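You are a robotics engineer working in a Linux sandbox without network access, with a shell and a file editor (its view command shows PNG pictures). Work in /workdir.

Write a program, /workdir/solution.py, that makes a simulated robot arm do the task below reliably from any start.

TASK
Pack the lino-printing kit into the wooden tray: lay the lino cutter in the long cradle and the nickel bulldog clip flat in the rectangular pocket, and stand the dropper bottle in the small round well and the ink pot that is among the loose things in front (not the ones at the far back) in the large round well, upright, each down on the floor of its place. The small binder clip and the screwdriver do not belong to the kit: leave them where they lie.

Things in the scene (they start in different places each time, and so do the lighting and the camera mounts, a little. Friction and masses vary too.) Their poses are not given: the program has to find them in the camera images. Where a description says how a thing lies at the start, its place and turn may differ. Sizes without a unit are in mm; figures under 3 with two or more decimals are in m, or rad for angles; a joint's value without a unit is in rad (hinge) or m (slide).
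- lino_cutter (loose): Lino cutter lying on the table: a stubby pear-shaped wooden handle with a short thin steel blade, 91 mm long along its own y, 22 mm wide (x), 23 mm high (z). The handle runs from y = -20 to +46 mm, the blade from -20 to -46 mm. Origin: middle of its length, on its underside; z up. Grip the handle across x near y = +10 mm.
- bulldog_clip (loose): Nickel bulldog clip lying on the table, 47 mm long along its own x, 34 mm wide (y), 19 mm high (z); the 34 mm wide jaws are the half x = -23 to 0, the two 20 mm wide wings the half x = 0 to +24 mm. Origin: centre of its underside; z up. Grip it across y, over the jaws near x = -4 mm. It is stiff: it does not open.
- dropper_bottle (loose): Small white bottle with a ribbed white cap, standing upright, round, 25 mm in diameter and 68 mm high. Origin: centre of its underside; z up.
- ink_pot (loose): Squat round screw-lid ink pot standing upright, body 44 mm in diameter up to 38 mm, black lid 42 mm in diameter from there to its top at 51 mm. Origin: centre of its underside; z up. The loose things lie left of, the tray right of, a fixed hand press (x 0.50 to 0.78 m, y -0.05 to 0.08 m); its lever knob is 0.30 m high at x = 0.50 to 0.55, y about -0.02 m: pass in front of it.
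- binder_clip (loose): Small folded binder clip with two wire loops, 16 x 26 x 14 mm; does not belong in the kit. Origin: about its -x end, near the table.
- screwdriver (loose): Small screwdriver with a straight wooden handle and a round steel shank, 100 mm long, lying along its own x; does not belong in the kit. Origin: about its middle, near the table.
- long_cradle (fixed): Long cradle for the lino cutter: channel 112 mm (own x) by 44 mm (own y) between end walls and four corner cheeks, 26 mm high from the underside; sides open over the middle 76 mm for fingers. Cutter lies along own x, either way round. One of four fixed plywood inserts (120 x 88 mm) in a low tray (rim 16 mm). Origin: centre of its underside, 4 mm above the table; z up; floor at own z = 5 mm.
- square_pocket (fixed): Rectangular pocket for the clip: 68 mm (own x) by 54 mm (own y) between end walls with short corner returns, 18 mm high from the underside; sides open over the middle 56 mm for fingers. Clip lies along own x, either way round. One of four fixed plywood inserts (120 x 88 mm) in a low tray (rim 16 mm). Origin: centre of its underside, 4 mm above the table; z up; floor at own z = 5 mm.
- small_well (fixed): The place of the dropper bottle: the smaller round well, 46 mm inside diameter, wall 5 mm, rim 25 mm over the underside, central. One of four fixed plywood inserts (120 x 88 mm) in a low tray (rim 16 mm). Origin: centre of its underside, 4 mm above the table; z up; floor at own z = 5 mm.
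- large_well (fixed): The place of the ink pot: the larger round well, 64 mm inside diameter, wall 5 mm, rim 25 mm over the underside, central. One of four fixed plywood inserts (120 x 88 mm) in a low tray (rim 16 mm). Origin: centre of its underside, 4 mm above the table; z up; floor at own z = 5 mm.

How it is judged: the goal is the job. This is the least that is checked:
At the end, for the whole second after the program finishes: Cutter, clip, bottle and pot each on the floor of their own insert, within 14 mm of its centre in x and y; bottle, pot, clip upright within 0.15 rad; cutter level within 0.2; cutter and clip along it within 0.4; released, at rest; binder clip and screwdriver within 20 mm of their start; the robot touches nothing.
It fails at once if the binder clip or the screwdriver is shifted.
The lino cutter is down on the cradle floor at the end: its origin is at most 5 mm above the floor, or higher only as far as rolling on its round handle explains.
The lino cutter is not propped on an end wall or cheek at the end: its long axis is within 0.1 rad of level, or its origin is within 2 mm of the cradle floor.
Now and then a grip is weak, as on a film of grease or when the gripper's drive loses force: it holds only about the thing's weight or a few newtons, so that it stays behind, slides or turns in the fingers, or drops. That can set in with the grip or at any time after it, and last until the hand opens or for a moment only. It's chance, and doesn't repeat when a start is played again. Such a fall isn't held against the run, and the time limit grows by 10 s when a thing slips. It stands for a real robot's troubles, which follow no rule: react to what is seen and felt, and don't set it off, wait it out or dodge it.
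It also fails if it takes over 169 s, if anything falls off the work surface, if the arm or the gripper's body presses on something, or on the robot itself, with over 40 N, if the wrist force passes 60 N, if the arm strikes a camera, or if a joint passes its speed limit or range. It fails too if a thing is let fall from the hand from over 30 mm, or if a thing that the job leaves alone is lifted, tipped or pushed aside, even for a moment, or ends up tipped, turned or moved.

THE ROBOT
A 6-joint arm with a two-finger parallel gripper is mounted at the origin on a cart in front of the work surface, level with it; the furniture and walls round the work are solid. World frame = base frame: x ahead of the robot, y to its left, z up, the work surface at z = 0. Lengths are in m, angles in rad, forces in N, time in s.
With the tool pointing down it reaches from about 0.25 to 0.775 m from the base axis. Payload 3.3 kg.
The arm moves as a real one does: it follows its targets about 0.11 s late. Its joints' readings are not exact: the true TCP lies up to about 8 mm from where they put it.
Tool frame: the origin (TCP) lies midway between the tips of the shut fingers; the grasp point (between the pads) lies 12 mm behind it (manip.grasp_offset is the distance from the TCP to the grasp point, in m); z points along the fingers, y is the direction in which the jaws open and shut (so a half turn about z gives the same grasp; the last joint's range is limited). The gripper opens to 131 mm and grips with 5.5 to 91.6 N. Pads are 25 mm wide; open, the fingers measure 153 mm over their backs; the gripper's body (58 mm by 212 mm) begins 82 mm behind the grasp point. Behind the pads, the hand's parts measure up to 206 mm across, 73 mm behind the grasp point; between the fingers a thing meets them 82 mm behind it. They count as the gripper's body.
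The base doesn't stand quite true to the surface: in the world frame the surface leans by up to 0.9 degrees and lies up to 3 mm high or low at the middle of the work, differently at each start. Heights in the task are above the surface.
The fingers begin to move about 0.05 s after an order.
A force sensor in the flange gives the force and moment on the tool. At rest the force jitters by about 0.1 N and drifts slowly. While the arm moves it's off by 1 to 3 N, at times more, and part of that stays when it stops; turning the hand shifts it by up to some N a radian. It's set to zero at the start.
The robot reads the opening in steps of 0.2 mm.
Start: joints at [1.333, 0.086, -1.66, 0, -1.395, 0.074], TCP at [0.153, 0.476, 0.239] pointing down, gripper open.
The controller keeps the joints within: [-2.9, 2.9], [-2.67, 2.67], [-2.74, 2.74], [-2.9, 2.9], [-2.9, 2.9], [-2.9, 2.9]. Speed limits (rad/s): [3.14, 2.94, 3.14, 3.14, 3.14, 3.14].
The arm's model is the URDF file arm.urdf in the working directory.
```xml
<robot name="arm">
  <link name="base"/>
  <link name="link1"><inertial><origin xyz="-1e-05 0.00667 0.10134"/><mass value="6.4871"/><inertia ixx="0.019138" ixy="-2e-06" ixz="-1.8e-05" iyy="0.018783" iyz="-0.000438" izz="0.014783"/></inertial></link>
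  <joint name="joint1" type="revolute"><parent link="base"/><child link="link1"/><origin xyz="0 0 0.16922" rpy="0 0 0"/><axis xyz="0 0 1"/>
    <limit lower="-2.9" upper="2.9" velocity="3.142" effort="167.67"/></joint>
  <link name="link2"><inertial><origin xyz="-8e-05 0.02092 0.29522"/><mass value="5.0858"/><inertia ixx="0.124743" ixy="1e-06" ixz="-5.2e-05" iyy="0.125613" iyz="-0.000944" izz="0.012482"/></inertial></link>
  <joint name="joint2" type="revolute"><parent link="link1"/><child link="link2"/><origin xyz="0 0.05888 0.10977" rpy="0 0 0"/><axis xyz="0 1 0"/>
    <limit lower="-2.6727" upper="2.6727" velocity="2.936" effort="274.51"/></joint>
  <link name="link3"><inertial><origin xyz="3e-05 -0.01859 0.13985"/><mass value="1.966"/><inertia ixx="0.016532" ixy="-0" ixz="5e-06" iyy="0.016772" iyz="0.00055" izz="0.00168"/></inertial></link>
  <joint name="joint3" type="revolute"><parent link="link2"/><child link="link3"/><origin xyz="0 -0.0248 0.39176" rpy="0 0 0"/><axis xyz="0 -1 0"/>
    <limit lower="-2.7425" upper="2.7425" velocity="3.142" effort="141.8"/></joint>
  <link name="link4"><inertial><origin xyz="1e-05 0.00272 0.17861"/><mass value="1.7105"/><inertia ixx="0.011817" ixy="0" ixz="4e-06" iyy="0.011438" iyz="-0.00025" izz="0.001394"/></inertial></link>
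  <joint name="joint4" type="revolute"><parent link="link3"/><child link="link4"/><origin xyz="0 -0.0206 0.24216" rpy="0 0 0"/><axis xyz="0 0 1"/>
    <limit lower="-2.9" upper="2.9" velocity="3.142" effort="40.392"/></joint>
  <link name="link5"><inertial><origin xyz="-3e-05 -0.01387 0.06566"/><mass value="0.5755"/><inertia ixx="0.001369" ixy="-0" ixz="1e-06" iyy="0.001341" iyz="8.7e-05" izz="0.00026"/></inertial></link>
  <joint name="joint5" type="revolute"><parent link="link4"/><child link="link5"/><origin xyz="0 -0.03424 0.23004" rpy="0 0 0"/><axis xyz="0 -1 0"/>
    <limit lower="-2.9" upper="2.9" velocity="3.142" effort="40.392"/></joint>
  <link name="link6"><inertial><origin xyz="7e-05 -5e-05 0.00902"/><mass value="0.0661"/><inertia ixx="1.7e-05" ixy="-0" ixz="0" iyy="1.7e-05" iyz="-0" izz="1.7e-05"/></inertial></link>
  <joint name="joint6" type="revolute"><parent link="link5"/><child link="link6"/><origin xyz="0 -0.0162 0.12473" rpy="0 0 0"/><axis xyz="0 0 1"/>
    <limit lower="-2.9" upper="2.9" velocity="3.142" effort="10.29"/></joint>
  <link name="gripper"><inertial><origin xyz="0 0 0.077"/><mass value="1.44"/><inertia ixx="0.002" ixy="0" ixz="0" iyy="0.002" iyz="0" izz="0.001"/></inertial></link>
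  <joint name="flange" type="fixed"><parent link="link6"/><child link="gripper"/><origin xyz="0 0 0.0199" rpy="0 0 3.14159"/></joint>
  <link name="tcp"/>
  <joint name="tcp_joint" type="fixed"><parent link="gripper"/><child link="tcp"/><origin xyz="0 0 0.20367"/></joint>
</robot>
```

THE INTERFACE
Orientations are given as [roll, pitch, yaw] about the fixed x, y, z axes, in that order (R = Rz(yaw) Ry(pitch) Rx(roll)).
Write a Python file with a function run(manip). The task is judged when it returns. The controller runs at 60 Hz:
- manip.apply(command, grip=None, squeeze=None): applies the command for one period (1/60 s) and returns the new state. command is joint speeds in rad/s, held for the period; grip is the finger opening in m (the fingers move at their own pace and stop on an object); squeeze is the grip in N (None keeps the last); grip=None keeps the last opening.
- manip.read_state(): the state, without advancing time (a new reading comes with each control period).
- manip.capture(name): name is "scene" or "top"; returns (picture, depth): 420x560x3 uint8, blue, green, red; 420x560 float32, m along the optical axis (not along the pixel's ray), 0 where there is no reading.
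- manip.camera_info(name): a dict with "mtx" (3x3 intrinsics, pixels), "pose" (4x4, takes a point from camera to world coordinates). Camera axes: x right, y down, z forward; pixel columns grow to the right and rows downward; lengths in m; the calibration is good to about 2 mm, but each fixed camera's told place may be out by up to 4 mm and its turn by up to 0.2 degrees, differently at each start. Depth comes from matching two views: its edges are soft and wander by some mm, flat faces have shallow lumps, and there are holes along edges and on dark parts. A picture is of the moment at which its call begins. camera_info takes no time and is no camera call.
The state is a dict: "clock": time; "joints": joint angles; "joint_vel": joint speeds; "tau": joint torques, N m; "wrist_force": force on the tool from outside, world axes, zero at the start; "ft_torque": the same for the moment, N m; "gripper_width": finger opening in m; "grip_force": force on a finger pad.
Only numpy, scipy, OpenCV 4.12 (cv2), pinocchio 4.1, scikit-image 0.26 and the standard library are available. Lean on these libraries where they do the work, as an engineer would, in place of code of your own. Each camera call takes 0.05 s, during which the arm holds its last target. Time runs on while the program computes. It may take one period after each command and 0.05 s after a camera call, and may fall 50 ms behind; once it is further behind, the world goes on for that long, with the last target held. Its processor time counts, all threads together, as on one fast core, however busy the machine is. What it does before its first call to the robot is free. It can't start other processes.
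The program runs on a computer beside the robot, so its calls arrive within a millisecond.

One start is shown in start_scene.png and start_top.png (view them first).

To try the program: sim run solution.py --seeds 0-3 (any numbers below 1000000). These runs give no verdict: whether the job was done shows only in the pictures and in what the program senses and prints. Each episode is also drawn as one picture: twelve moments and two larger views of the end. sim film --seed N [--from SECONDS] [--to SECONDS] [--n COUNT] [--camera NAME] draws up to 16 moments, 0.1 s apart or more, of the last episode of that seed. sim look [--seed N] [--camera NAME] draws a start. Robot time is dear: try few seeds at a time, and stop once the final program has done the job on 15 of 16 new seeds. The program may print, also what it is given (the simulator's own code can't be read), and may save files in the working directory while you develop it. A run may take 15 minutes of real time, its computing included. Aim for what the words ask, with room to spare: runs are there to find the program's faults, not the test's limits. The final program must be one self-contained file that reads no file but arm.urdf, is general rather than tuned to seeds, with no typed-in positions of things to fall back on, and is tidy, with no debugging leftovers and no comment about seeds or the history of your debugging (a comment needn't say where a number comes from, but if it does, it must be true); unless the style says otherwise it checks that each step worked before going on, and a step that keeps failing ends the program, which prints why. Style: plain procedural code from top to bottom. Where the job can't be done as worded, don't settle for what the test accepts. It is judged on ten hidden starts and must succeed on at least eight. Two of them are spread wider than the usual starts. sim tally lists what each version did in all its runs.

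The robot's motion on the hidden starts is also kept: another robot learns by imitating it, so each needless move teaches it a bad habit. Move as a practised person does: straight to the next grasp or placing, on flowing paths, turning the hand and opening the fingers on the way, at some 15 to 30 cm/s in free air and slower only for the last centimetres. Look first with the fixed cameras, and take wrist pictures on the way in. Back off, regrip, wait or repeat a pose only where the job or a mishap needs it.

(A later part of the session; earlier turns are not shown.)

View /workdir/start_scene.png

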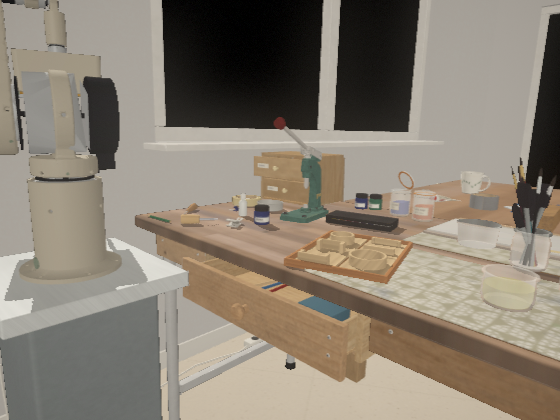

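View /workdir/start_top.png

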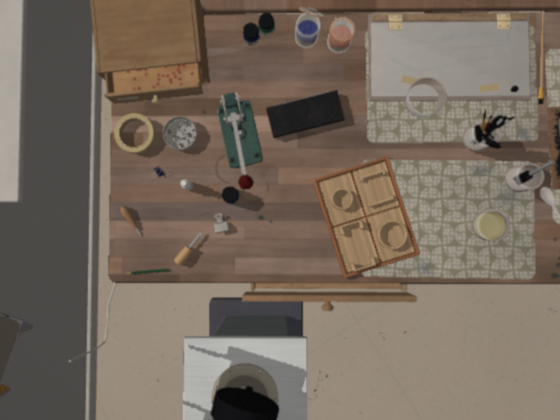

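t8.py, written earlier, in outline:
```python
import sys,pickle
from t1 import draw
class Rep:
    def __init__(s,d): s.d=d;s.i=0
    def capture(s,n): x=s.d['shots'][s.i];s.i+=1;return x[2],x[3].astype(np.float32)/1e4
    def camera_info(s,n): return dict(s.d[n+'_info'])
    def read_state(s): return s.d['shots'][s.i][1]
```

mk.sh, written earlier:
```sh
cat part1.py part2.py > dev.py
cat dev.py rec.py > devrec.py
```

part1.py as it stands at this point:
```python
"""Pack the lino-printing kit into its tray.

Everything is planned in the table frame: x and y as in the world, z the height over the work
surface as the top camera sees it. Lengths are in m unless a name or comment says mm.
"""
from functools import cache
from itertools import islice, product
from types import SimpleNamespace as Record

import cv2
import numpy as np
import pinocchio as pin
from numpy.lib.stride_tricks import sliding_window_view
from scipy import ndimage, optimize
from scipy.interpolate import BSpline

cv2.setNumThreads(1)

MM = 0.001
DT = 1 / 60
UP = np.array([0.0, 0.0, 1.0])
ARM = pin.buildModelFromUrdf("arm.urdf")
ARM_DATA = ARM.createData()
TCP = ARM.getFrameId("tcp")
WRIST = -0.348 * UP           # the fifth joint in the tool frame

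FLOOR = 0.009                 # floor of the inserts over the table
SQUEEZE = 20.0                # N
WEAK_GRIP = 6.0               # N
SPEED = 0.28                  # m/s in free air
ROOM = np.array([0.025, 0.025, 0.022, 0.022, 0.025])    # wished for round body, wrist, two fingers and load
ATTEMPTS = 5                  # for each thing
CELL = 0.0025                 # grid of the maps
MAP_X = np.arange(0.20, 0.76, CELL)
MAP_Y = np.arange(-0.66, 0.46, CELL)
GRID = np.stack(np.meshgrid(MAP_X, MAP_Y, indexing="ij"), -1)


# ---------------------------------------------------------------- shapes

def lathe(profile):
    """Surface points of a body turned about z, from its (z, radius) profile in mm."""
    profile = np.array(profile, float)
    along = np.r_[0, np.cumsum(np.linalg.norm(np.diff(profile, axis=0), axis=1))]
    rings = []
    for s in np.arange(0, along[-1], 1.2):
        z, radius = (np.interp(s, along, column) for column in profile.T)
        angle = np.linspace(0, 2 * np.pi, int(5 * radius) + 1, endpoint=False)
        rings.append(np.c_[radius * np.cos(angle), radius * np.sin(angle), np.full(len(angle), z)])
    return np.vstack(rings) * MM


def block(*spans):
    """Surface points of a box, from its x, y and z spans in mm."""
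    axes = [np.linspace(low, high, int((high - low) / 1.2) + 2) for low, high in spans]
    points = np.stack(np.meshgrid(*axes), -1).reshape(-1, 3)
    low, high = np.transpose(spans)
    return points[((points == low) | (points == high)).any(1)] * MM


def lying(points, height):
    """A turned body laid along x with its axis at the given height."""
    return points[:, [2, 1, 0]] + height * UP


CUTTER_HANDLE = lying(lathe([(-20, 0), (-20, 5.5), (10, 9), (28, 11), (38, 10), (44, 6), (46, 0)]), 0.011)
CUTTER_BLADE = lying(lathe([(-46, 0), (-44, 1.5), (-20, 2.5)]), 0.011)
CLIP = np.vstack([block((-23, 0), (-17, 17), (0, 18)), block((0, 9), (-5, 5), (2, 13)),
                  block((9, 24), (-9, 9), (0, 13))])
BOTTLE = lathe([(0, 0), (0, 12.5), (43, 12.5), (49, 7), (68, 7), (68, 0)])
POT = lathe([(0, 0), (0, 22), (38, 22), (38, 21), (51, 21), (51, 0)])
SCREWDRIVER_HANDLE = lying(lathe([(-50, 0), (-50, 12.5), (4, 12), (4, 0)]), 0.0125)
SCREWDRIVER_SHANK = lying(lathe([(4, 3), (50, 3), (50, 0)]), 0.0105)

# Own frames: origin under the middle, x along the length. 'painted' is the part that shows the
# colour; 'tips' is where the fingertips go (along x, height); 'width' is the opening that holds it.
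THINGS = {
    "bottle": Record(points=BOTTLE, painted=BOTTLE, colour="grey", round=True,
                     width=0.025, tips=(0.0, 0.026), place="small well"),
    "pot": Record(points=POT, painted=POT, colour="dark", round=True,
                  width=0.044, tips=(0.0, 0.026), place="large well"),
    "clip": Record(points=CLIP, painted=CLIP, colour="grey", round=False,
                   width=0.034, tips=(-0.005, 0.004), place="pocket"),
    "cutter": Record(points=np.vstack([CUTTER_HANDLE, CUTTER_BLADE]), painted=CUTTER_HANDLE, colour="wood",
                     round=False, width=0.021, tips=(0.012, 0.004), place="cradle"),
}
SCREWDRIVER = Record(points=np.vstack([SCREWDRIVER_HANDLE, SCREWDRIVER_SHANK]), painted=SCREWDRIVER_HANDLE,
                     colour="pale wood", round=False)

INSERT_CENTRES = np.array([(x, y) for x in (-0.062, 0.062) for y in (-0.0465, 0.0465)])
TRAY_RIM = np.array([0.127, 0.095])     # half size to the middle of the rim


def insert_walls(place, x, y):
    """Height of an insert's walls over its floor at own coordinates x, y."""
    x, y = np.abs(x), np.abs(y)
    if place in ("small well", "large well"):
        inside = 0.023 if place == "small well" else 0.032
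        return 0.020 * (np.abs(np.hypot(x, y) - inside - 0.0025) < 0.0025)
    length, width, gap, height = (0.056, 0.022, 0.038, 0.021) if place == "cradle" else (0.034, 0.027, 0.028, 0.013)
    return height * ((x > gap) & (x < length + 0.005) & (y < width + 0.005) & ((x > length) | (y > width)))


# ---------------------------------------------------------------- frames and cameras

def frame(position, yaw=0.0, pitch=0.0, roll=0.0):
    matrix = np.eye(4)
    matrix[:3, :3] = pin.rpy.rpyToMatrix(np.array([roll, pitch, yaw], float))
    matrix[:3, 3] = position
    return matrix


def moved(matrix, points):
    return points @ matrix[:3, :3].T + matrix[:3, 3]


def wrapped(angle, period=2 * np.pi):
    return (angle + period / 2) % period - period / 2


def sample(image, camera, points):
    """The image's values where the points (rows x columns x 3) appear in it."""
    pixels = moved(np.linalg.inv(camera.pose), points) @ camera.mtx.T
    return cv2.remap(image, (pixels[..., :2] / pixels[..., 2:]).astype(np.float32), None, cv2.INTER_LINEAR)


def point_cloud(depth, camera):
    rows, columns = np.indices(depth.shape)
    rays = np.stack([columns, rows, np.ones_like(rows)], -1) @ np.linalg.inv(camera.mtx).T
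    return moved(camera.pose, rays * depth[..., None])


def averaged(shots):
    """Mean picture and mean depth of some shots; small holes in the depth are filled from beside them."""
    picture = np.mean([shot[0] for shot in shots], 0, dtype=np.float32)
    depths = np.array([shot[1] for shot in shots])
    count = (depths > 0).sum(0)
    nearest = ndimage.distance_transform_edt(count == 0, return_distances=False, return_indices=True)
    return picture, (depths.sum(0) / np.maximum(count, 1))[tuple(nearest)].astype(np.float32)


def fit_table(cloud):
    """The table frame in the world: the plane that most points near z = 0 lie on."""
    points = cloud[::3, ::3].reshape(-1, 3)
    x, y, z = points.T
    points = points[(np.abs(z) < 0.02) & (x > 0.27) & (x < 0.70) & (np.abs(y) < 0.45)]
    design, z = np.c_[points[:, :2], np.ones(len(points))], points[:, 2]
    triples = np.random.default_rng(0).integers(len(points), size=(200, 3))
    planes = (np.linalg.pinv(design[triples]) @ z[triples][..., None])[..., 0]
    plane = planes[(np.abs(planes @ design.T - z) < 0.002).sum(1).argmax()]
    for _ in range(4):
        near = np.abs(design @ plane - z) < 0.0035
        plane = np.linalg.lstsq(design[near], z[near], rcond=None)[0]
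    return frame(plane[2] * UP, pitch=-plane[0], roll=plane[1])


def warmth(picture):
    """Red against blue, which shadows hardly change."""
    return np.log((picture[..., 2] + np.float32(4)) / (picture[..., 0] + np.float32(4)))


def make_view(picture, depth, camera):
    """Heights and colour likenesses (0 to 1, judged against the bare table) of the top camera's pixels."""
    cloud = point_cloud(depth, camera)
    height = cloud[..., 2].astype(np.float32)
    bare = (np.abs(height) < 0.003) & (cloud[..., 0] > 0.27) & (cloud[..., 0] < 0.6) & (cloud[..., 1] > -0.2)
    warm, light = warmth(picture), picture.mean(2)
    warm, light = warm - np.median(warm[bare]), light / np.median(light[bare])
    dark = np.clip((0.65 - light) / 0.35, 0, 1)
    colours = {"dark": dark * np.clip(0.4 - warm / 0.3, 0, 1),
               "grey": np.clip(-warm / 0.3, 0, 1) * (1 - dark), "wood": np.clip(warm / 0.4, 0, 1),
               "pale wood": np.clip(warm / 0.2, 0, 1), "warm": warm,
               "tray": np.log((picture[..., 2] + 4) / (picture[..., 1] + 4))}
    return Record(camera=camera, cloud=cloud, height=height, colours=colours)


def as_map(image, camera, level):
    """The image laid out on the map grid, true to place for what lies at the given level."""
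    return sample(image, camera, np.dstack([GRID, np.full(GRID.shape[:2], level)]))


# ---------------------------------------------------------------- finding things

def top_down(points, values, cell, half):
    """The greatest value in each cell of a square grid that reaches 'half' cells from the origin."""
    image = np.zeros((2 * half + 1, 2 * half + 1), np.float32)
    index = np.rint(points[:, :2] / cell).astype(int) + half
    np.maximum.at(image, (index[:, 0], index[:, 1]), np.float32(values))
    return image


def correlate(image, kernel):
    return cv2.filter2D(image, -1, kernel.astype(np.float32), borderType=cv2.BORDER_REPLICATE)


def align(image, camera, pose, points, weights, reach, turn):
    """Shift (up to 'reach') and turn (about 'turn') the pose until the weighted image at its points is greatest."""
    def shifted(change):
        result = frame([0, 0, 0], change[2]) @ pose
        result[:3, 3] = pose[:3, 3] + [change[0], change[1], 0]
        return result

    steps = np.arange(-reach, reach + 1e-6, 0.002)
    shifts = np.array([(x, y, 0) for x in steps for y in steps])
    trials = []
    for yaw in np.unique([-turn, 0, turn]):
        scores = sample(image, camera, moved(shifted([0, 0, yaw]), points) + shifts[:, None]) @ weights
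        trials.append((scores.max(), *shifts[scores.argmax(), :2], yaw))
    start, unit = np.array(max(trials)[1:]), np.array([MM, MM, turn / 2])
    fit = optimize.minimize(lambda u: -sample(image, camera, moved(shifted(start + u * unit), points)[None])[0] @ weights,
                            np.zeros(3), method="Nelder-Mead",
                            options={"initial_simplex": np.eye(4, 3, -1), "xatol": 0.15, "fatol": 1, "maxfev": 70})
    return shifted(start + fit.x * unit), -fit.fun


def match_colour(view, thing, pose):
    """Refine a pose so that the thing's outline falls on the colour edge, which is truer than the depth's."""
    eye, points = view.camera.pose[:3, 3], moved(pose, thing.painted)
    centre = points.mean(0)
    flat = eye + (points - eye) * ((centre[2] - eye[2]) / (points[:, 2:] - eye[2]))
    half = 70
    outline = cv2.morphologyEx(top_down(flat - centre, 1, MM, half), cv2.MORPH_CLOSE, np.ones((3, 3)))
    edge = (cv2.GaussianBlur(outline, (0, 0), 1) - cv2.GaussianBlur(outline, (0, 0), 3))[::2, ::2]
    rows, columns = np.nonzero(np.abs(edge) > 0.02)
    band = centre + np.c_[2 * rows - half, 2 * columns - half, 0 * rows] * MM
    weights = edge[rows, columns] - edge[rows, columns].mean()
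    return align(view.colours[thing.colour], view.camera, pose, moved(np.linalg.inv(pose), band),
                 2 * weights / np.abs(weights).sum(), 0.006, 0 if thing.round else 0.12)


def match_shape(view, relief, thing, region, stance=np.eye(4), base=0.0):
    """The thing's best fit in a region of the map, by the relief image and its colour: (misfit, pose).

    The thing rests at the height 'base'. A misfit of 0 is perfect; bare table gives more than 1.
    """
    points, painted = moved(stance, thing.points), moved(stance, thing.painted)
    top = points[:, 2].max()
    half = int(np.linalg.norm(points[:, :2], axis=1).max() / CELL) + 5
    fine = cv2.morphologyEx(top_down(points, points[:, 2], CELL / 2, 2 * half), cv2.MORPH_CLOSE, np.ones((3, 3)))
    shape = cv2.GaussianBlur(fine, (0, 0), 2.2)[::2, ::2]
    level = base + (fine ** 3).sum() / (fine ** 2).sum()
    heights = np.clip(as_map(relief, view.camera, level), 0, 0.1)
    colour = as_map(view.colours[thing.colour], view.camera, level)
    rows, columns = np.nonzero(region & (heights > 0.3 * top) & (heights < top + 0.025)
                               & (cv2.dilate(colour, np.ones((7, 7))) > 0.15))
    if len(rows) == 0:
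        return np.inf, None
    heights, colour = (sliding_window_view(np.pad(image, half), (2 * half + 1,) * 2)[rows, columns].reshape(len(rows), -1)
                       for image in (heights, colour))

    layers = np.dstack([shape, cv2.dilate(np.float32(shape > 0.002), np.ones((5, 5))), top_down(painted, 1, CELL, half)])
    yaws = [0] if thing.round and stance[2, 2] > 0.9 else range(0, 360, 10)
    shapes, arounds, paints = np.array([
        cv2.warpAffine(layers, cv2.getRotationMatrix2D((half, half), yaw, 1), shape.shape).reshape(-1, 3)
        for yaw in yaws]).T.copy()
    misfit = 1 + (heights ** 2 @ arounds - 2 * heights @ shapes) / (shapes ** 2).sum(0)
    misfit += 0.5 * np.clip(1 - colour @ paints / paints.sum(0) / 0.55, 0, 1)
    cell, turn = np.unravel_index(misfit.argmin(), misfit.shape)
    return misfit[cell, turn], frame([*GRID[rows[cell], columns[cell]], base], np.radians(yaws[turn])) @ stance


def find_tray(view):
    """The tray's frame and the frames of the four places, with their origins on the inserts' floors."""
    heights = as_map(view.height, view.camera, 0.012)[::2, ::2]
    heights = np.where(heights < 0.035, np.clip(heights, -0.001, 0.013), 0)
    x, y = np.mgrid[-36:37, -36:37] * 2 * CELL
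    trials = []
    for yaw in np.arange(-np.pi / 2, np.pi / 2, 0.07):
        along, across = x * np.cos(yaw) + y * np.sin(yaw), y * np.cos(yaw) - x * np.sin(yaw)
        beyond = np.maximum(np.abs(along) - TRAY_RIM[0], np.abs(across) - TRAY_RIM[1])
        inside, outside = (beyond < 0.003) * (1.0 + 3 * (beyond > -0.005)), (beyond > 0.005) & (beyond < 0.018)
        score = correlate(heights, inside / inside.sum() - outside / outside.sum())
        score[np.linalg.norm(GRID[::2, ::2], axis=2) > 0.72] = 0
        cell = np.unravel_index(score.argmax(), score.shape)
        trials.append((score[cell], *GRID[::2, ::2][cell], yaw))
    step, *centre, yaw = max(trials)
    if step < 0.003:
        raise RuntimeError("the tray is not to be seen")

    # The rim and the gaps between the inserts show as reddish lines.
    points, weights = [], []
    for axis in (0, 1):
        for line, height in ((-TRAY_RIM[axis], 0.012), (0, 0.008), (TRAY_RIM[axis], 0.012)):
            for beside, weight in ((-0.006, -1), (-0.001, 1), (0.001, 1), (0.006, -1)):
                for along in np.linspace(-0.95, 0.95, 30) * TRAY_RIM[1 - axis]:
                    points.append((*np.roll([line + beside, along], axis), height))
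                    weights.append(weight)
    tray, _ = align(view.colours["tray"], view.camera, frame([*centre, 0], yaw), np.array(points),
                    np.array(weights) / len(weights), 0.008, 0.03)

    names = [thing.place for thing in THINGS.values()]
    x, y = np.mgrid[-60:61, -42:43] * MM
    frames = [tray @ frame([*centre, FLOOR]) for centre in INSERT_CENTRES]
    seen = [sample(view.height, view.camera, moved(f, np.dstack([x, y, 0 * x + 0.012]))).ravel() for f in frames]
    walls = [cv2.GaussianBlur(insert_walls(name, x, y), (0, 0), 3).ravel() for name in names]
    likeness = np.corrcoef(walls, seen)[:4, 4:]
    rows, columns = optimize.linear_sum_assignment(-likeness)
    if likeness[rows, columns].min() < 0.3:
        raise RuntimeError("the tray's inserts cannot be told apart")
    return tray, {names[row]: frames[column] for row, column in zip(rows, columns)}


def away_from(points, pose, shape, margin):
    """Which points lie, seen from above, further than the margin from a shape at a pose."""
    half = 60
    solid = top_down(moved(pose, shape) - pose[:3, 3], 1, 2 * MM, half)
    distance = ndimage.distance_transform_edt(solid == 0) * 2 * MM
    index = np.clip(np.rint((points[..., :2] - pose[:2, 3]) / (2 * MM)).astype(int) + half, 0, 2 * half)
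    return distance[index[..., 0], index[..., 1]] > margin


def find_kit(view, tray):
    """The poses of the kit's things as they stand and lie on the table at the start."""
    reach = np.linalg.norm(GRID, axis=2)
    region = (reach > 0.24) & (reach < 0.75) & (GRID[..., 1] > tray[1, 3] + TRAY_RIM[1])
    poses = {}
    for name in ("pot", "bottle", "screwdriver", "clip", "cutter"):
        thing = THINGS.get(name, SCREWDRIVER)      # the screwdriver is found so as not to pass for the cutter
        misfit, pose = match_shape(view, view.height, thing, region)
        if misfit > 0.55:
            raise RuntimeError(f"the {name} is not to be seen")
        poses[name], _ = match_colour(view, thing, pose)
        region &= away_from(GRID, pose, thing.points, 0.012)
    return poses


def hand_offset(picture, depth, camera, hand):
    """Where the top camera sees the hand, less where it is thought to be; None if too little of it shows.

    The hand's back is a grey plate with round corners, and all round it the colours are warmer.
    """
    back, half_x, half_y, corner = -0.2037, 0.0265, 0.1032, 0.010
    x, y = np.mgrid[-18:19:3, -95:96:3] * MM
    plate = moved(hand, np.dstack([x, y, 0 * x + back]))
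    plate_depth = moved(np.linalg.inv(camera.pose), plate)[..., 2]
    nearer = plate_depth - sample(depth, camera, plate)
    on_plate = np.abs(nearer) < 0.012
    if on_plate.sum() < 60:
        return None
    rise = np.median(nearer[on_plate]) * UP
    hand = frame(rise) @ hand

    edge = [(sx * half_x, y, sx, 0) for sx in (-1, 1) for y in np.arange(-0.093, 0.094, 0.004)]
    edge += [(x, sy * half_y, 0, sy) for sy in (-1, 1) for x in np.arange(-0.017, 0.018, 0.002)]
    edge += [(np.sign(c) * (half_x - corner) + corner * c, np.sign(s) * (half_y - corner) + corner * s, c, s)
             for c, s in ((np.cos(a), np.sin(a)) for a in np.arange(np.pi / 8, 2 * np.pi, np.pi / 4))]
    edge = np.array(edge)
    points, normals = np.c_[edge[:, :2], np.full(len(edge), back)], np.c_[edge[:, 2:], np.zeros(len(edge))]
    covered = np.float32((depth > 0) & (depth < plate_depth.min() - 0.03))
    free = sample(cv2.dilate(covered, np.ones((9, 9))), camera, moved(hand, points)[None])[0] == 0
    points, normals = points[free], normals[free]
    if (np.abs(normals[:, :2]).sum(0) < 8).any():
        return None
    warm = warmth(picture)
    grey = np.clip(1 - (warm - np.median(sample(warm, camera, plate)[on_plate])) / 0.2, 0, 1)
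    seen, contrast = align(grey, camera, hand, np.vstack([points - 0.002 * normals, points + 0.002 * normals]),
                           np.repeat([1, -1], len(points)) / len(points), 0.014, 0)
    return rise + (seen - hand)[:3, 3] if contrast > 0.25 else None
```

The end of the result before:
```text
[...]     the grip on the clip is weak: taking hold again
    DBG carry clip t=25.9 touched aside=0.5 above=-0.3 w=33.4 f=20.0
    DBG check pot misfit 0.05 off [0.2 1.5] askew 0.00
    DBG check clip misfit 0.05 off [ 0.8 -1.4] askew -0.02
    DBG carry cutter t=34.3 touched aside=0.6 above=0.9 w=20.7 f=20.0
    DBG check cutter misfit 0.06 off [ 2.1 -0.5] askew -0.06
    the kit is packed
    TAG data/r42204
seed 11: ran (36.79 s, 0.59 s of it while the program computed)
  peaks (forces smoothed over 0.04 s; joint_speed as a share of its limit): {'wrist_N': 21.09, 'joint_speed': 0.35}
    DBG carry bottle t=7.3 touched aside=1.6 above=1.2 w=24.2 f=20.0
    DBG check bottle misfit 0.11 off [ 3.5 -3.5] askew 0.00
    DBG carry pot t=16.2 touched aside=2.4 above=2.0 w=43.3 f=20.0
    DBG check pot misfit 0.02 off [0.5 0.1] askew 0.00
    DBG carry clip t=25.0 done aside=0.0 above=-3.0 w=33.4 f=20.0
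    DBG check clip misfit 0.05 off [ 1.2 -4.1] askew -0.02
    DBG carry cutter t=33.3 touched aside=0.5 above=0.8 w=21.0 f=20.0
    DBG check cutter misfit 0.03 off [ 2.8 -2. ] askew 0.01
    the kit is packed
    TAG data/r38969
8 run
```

```bash
cd /workdir; cat > t12.py <<'E'
from t8 import *
rows=[]
def ov(im,v,th,p):
    a=cv2.resize(im.astype(np.uint8),None,fx=8,fy=8,interpolation=cv2.INTER_CUBIC)
    for P in th:
        c=moved(np.linalg.inv(v.camera.pose),P)@v.camera.mtx.T;uv=((c[:,:2]/c[:,2:]+.5)*8-.5).round().astype(int)
        k=np.zeros(a.shape[:2],np.uint8);k[uv[:,1],uv[:,0]]=1;k=cv2.morphologyEx(k,cv2.MORPH_CLOSE,np.ones((7,7)));a[(cv2.dilate(k,np.ones((3,3)))-k)>0]=(0,255,0)
    return crop(a,v.camera,p[:3,3]+.02*UP)
for t in sys.argv[1:]:
    d=pickle.load(open(f'data/r{t}.pkl','rb'));m=Rep(d);job=survey(m);row=[]
    for i0,tray,ns in ((0,0,['pot','pot']),(len(d['shots'])-4,1,['pot','pot','bottle','clip'])):
        m.i=i0;pic,dep=averaged([m.capture('top') for _ in range(4)]);v=make_view(pic,dep,job.camera)
        for j,n in enumerate(ns):
            p=seen_in_place(job,v,n) if tray else job.poses[n]
            x,y=np.mgrid[-45:45:.3,-45:45:.3]*MM;h=insert_walls(THINGS[n].place,x,y)
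            th=[moved(p,THINGS[n].painted),moved(job.places[THINGS[n].place],np.c_[x[h>0],y[h>0],h[h>0]])]
            row.append(ov(pic if j else np.dstack([v.colours[THINGS[n].colour]*255]*3),v,th,p))
    rows.append(np.hstack(row))
cv2.imwrite('pics/t8.png',np.vstack(rows))
E
OMP_NUM_THREADS=1 python t12.py 41889 40567 41232 40156 39590 | grep pot | uniq
```

View /workdir/pics/t8.png

```text
DBG check pot misfit 0.17 off [ 4.7 -5.8] askew 0.00
DBG check pot misfit 0.02 off [ 0.4 -6.5] askew 0.00
DBG check pot misfit 0.05 off [-3.8  1.3] askew 0.00
DBG check pot misfit 0.03 off [-3.2 -0.5] askew 0.00
DBG check pot misfit 0.02 off [3.5 1.1] askew 0.00
```

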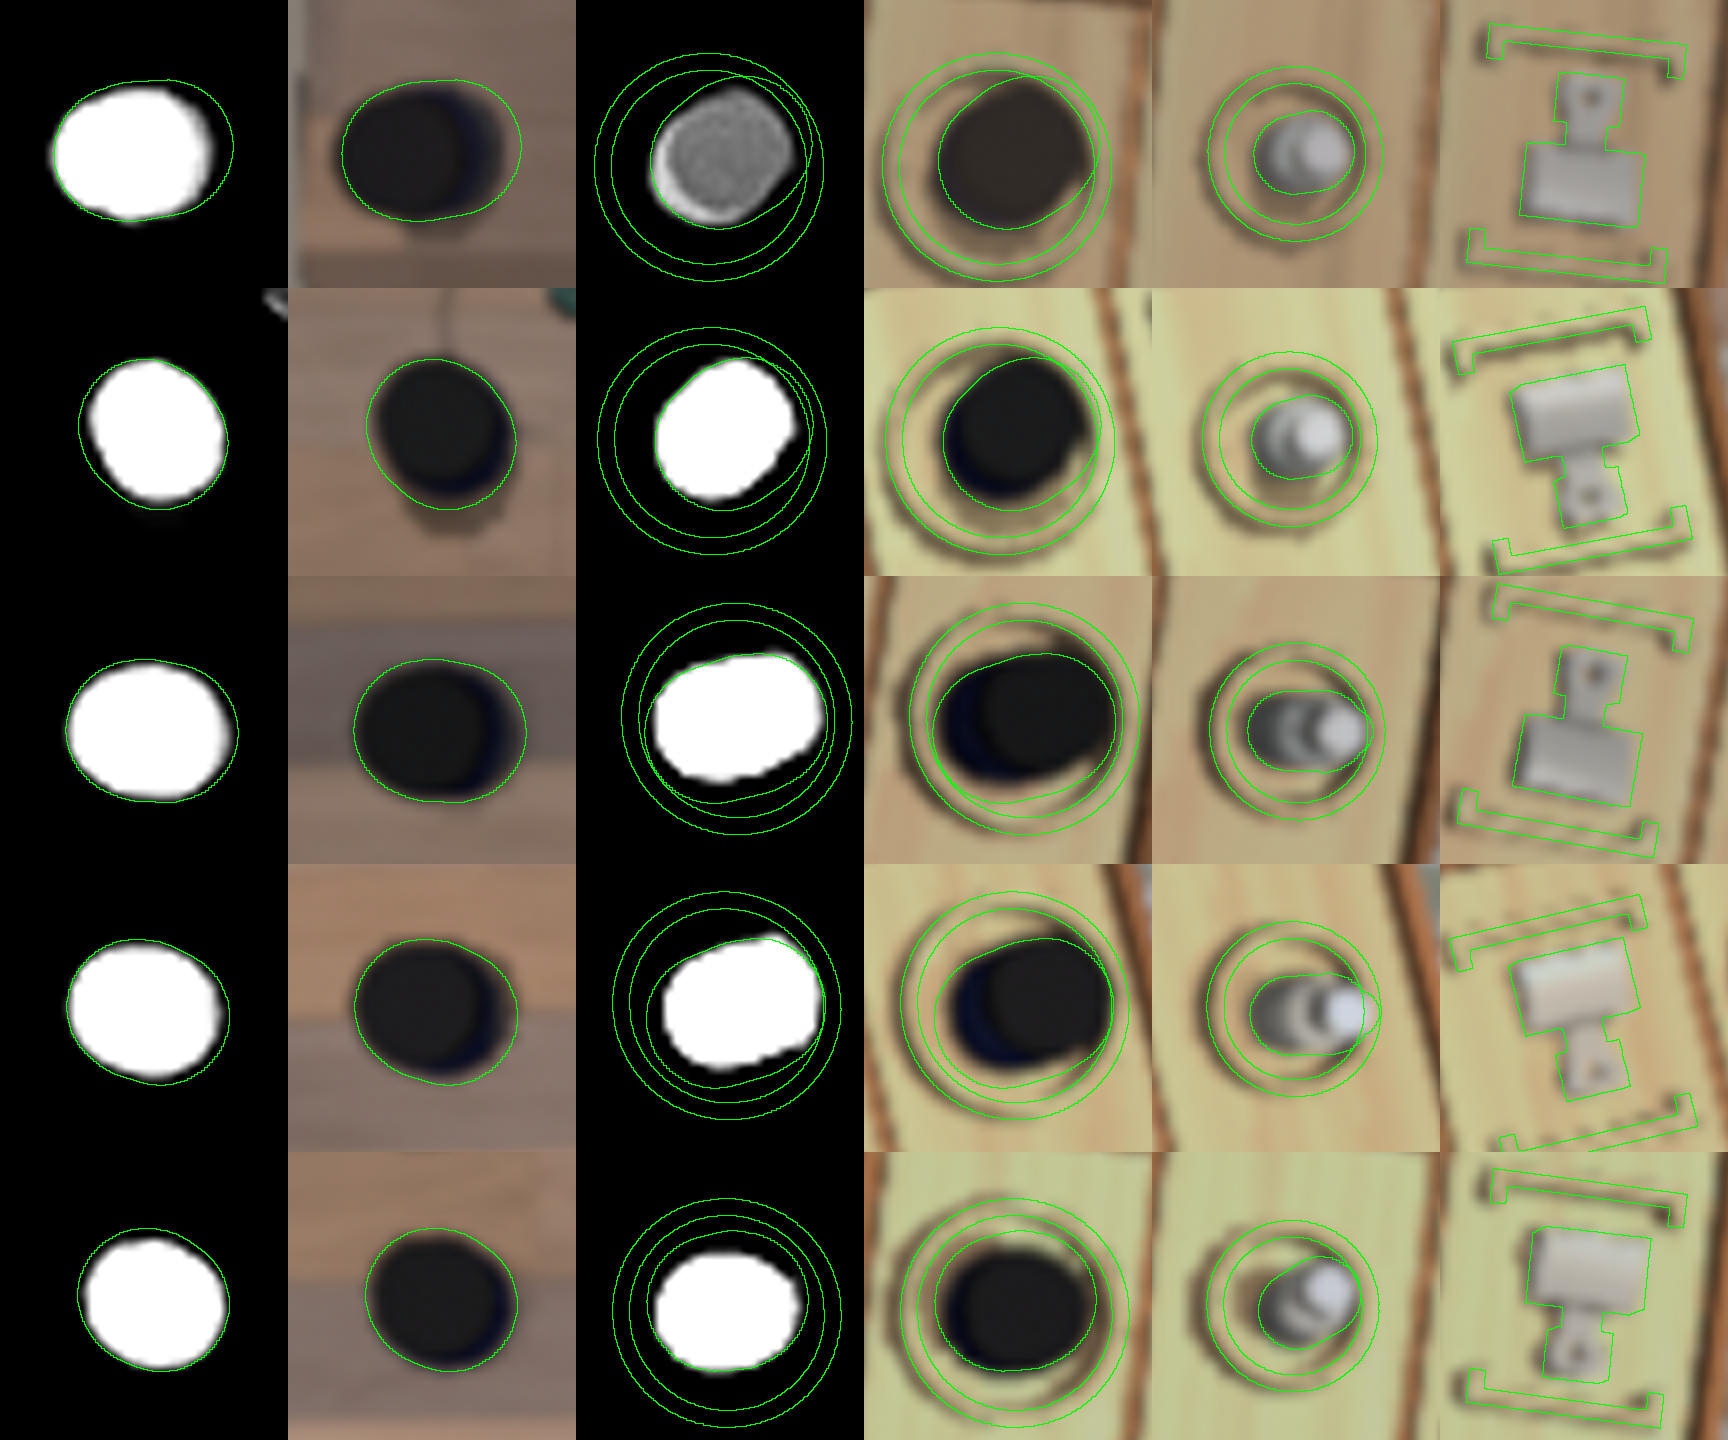

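```bash
cd /workdir; python - <<'E'
s=open('part1.py').read()
s=s.replace("painted=POT,","painted=POT * [0.88, 0.88, 1],").replace("np.clip(0.4 - warm / 0.3","np.clip(0.6 - warm / 0.3")
open('part1.py','w').write(s)
E
cat > inj.py <<'E'

# development harness: lets go of a chosen thing once, at a chosen point of the carry
_follow, _step = follow, step
INJ = dict(n=0, live=None, todo=None)
def follow(job, path, creep=0.0, creep_speed=SPEED, held=None, **k):
    if INJ['todo'] is None:
        rng = np.random.default_rng(int(job.camera.pose[0, 3] * 1e6))
        INJ['todo'] = {w: rng.uniform(*SPAN) for w in WIDTHS}
    INJ['live'] = None
    for w in list(INJ['todo']):
        if held is not None and abs(held - w) < 0.002:
            INJ['live'] = path[int(INJ['todo'].pop(w) * len(path)), :3]; INJ['w'] = held
    return _follow(job, path, creep, creep_speed, held, **k)
def step(job, pose=None, grip=None, squeeze=None):
    if INJ['live'] is not None and np.linalg.norm(job.pose[:3] - INJ['live']) < 0.006:
        INJ['live'] = None; INJ['n'] = 14; print("INJECT", job.pose.round(3), round(job.state['clock'], 1))
    if INJ['n']:
        INJ['n'] -= 1; grip = INJ['w'] + 0.004 if INJ['n'] else 0.0
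    _step(job, pose, grip, squeeze)
E
sh mk.sh; OMP_NUM_THREADS=1 python t12.py 41889 40567 41232 40156 39590 | grep pot | uniq
(cat devrec.py inj.py; echo "WIDTHS=[.0242,.0434];SPAN=(.25,.6)") > devinj.py; sim run devinj.py --seeds 12-13 > out.txt; grep -v -E "DBG (sight|path|grip)|printed" out.txt
```

```text
DBG check pot misfit 0.03 off [ 2.4 -2.7] askew 0.00
DBG check pot misfit 0.02 off [ 2.  -3.4] askew 0.00
DBG check pot misfit 0.05 off [0.  1.3] askew 0.00
DBG check pot misfit 0.03 off [-0.6 -3.6] askew 0.00
DBG check pot misfit 0.02 off [0. 1.] askew 0.00
seed 12: ran (49.14 s, 0.23 s of it while the program computed)
  peaks (forces smoothed over 0.04 s; joint_speed as a share of its limit): {'wrist_N': 24.42, 'joint_speed': 0.76}
    DBG plan bottle t=0.4 [0.391 0.29  0.026 0.785 0.   ] [ 0.545 -0.405  0.035 -0.49   0.   ] 0.051000000000000004
    INJECT [0.37  0.008 0.095 0.322 0.   ] 4.6
    DBG carry bottle t=4.9 slipped aside=350.5 above=60.8 w=17.1 f=0.0
    the bottle slipped out of the hand
    DBG stray bottle [0.42, 0.03]
    DBG found bottle (array([ 0.369, -0.036,  0.012]), array([ 0.17, -0.98,  0.  ]), array([ 0., -0., -1.]))
    DBG plan bottle t=8.4 [ 0.375 -0.07   0.012 -1.396  0.771] [ 0.546 -0.405  0.044 -1.013 -0.8  ] 0.051000000000000004
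    DBG push [-1.   0.7  2.1] 0.0004
    DBG carry bottle t=15.9 touched aside=0.7 above=0.5 w=23.2 f=20.2
    DBG plan pot t=16.1 [0.42  0.183 0.026 0.785 0.   ] [ 0.446 -0.286  0.035 -0.49   0.   ] 0.06999999999999999
    DBG check bottle misfit 0.08 off [-0.1 -5.4] askew 0.00
    INJECT [ 0.391 -0.002  0.095  0.316  0.   ] 21.7
    DBG carry pot t=22.0 slipped aside=191.4 above=61.4 w=36.3 f=0.0
    the pot slipped out of the hand
    DBG stray pot [0.04, 0.18]
    DBG found pot (array([ 0.394, -0.023,  0.   ]), array([0., 0., 1.]), array([1., 0., 0.]))
    DBG plan pot t=25.4 [ 0.394 -0.023  0.026  0.     0.   ] [ 0.446 -0.286  0.035 -0.49   0.   ] 0.06999999999999999
    DBG push [-1.2  1.5  7.8] 0.0013
    DBG carry pot t=30.6 touched aside=0.5 above=1.4 w=43.3 f=20.0
    DBG plan clip t=30.7 [ 0.478  0.06   0.007 -0.309 -0.25 ] [ 0.571 -0.315  0.016 -0.228 -0.25 ] 0.06
    DBG check pot misfit 0.02 off [-2.5  0.4] askew 0.00
    DBG push [-1.   0.6  2.1] 0.0005
    DBG carry clip t=36.9 touched aside=2.2 above=1.6 w=33.4 f=20.0
    DBG plan cutter t=37.1 [ 0.45   0.285  0.004  1.994 -0.   ] [ 0.413 -0.374  0.013 -0.228  0.   ] 0.047
    DBG check clip misfit 0.05 off [-0.3 -3.3] askew 0.00
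    DBG push [-0.4  1.   3.7] 0.0003
    DBG carry cutter t=45.6 touched aside=2.3 above=1.2 w=20.8 f=20.0
    DBG check cutter misfit 0.08 off [ 2.  -0.7] askew 0.02
    the kit is packed
    TAG data/r38760
seed 13: ran (52.87 s, 0.7 s of it while the program computed)
  peaks (forces smoothed over 0.04 s; joint_speed as a share of its limit): {'wrist_N': 21.85, 'joint_speed': 0.49}
    DBG plan bottle t=0.5 [0.451 0.319 0.026 0.524 0.   ] [ 0.432 -0.316  0.035 -1.212  0.   ] 0.051000000000000004
    INJECT [ 0.356 -0.053  0.096 -0.64   0.   ] 5.0
    DBG carry bottle t=5.4 slipped aside=176.3 above=62.6 w=17.1 f=0.0
    the bottle slipped out of the hand
    DBG stray bottle [0.43, 0.04]
    DBG found bottle (array([ 0.364, -0.101,  0.012]), array([ 0.5 , -0.87,  0.  ]), array([ 0., -0., -1.]))
    DBG plan bottle t=8.6 [ 0.382 -0.131  0.012 -1.047  0.771] [ 0.432 -0.317  0.044 -1.212 -0.8  ] 0.051000000000000004
    DBG push [ 0.4 -0.1  6.7] 0.0003
    DBG carry bottle t=15.8 touched aside=0.8 above=0.3 w=23.4 f=20.1
    DBG plan pot t=15.9 [ 0.407  0.129  0.026 -0.262  0.   ] [ 0.554 -0.336  0.035 -1.212  0.   ] 0.06999999999999999
    DBG check bottle misfit 0.07 off [ 1.4 -3.3] askew 0.00
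    INJECT [ 0.339  0.015  0.093 -0.408  0.   ] 20.6
    DBG carry pot t=21.0 slipped aside=318.0 above=60.0 w=36.5 f=0.0
    the pot slipped out of the hand
    DBG stray pot [0.22, 0.16]
    DBG found pot (array([0.373, 0.008, 0.022]), array([0.77, 0.64, 0.  ]), array([ 0.,  0., -1.]))
    DBG plan pot t=24.1 [0.4   0.031 0.016 0.698 0.771] [ 0.56  -0.336  0.044  0.097 -0.8  ] 0.06999999999999999
    DBG push [-0.5 -0.5  4.4] 0.0026
    DBG carry pot t=32.5 touched aside=1.0 above=3.4 w=43.2 f=20.0
    DBG plan clip t=32.6 [ 0.543  0.07   0.007  0.145 -0.25 ] [ 0.422 -0.409  0.016 -0.165 -0.25 ] 0.06
    DBG check pot misfit 0.05 off [ 1.5 -2.5] askew 0.00
    DBG push [-1.7  1.2  8.7] 0.0006
    DBG carry clip t=40.3 touched aside=2.4 above=1.9 w=33.4 f=20.0
    DBG plan cutter t=40.4 [ 0.418  0.214  0.004 -0.274 -0.   ] [ 0.527 -0.426  0.013 -0.165  0.   ] 0.047
    DBG check clip misfit 0.08 off [-3.1 -3.6] askew -0.04
    DBG push [-0.1  0.5  2.4] 0.0004
    DBG carry cutter t=48.8 touched aside=0.4 above=0.1 w=20.0 f=19.7
    DBG check cutter misfit 0.08 off [-2.4 -0.9] askew 0.04
    the kit is packed
    TAG data/r43109
seed 12 drawn, picture: /workdir/pics/film_32_12.png
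seed 13 drawn, picture: /workdir/pics/film_32_13.png
2 run
```

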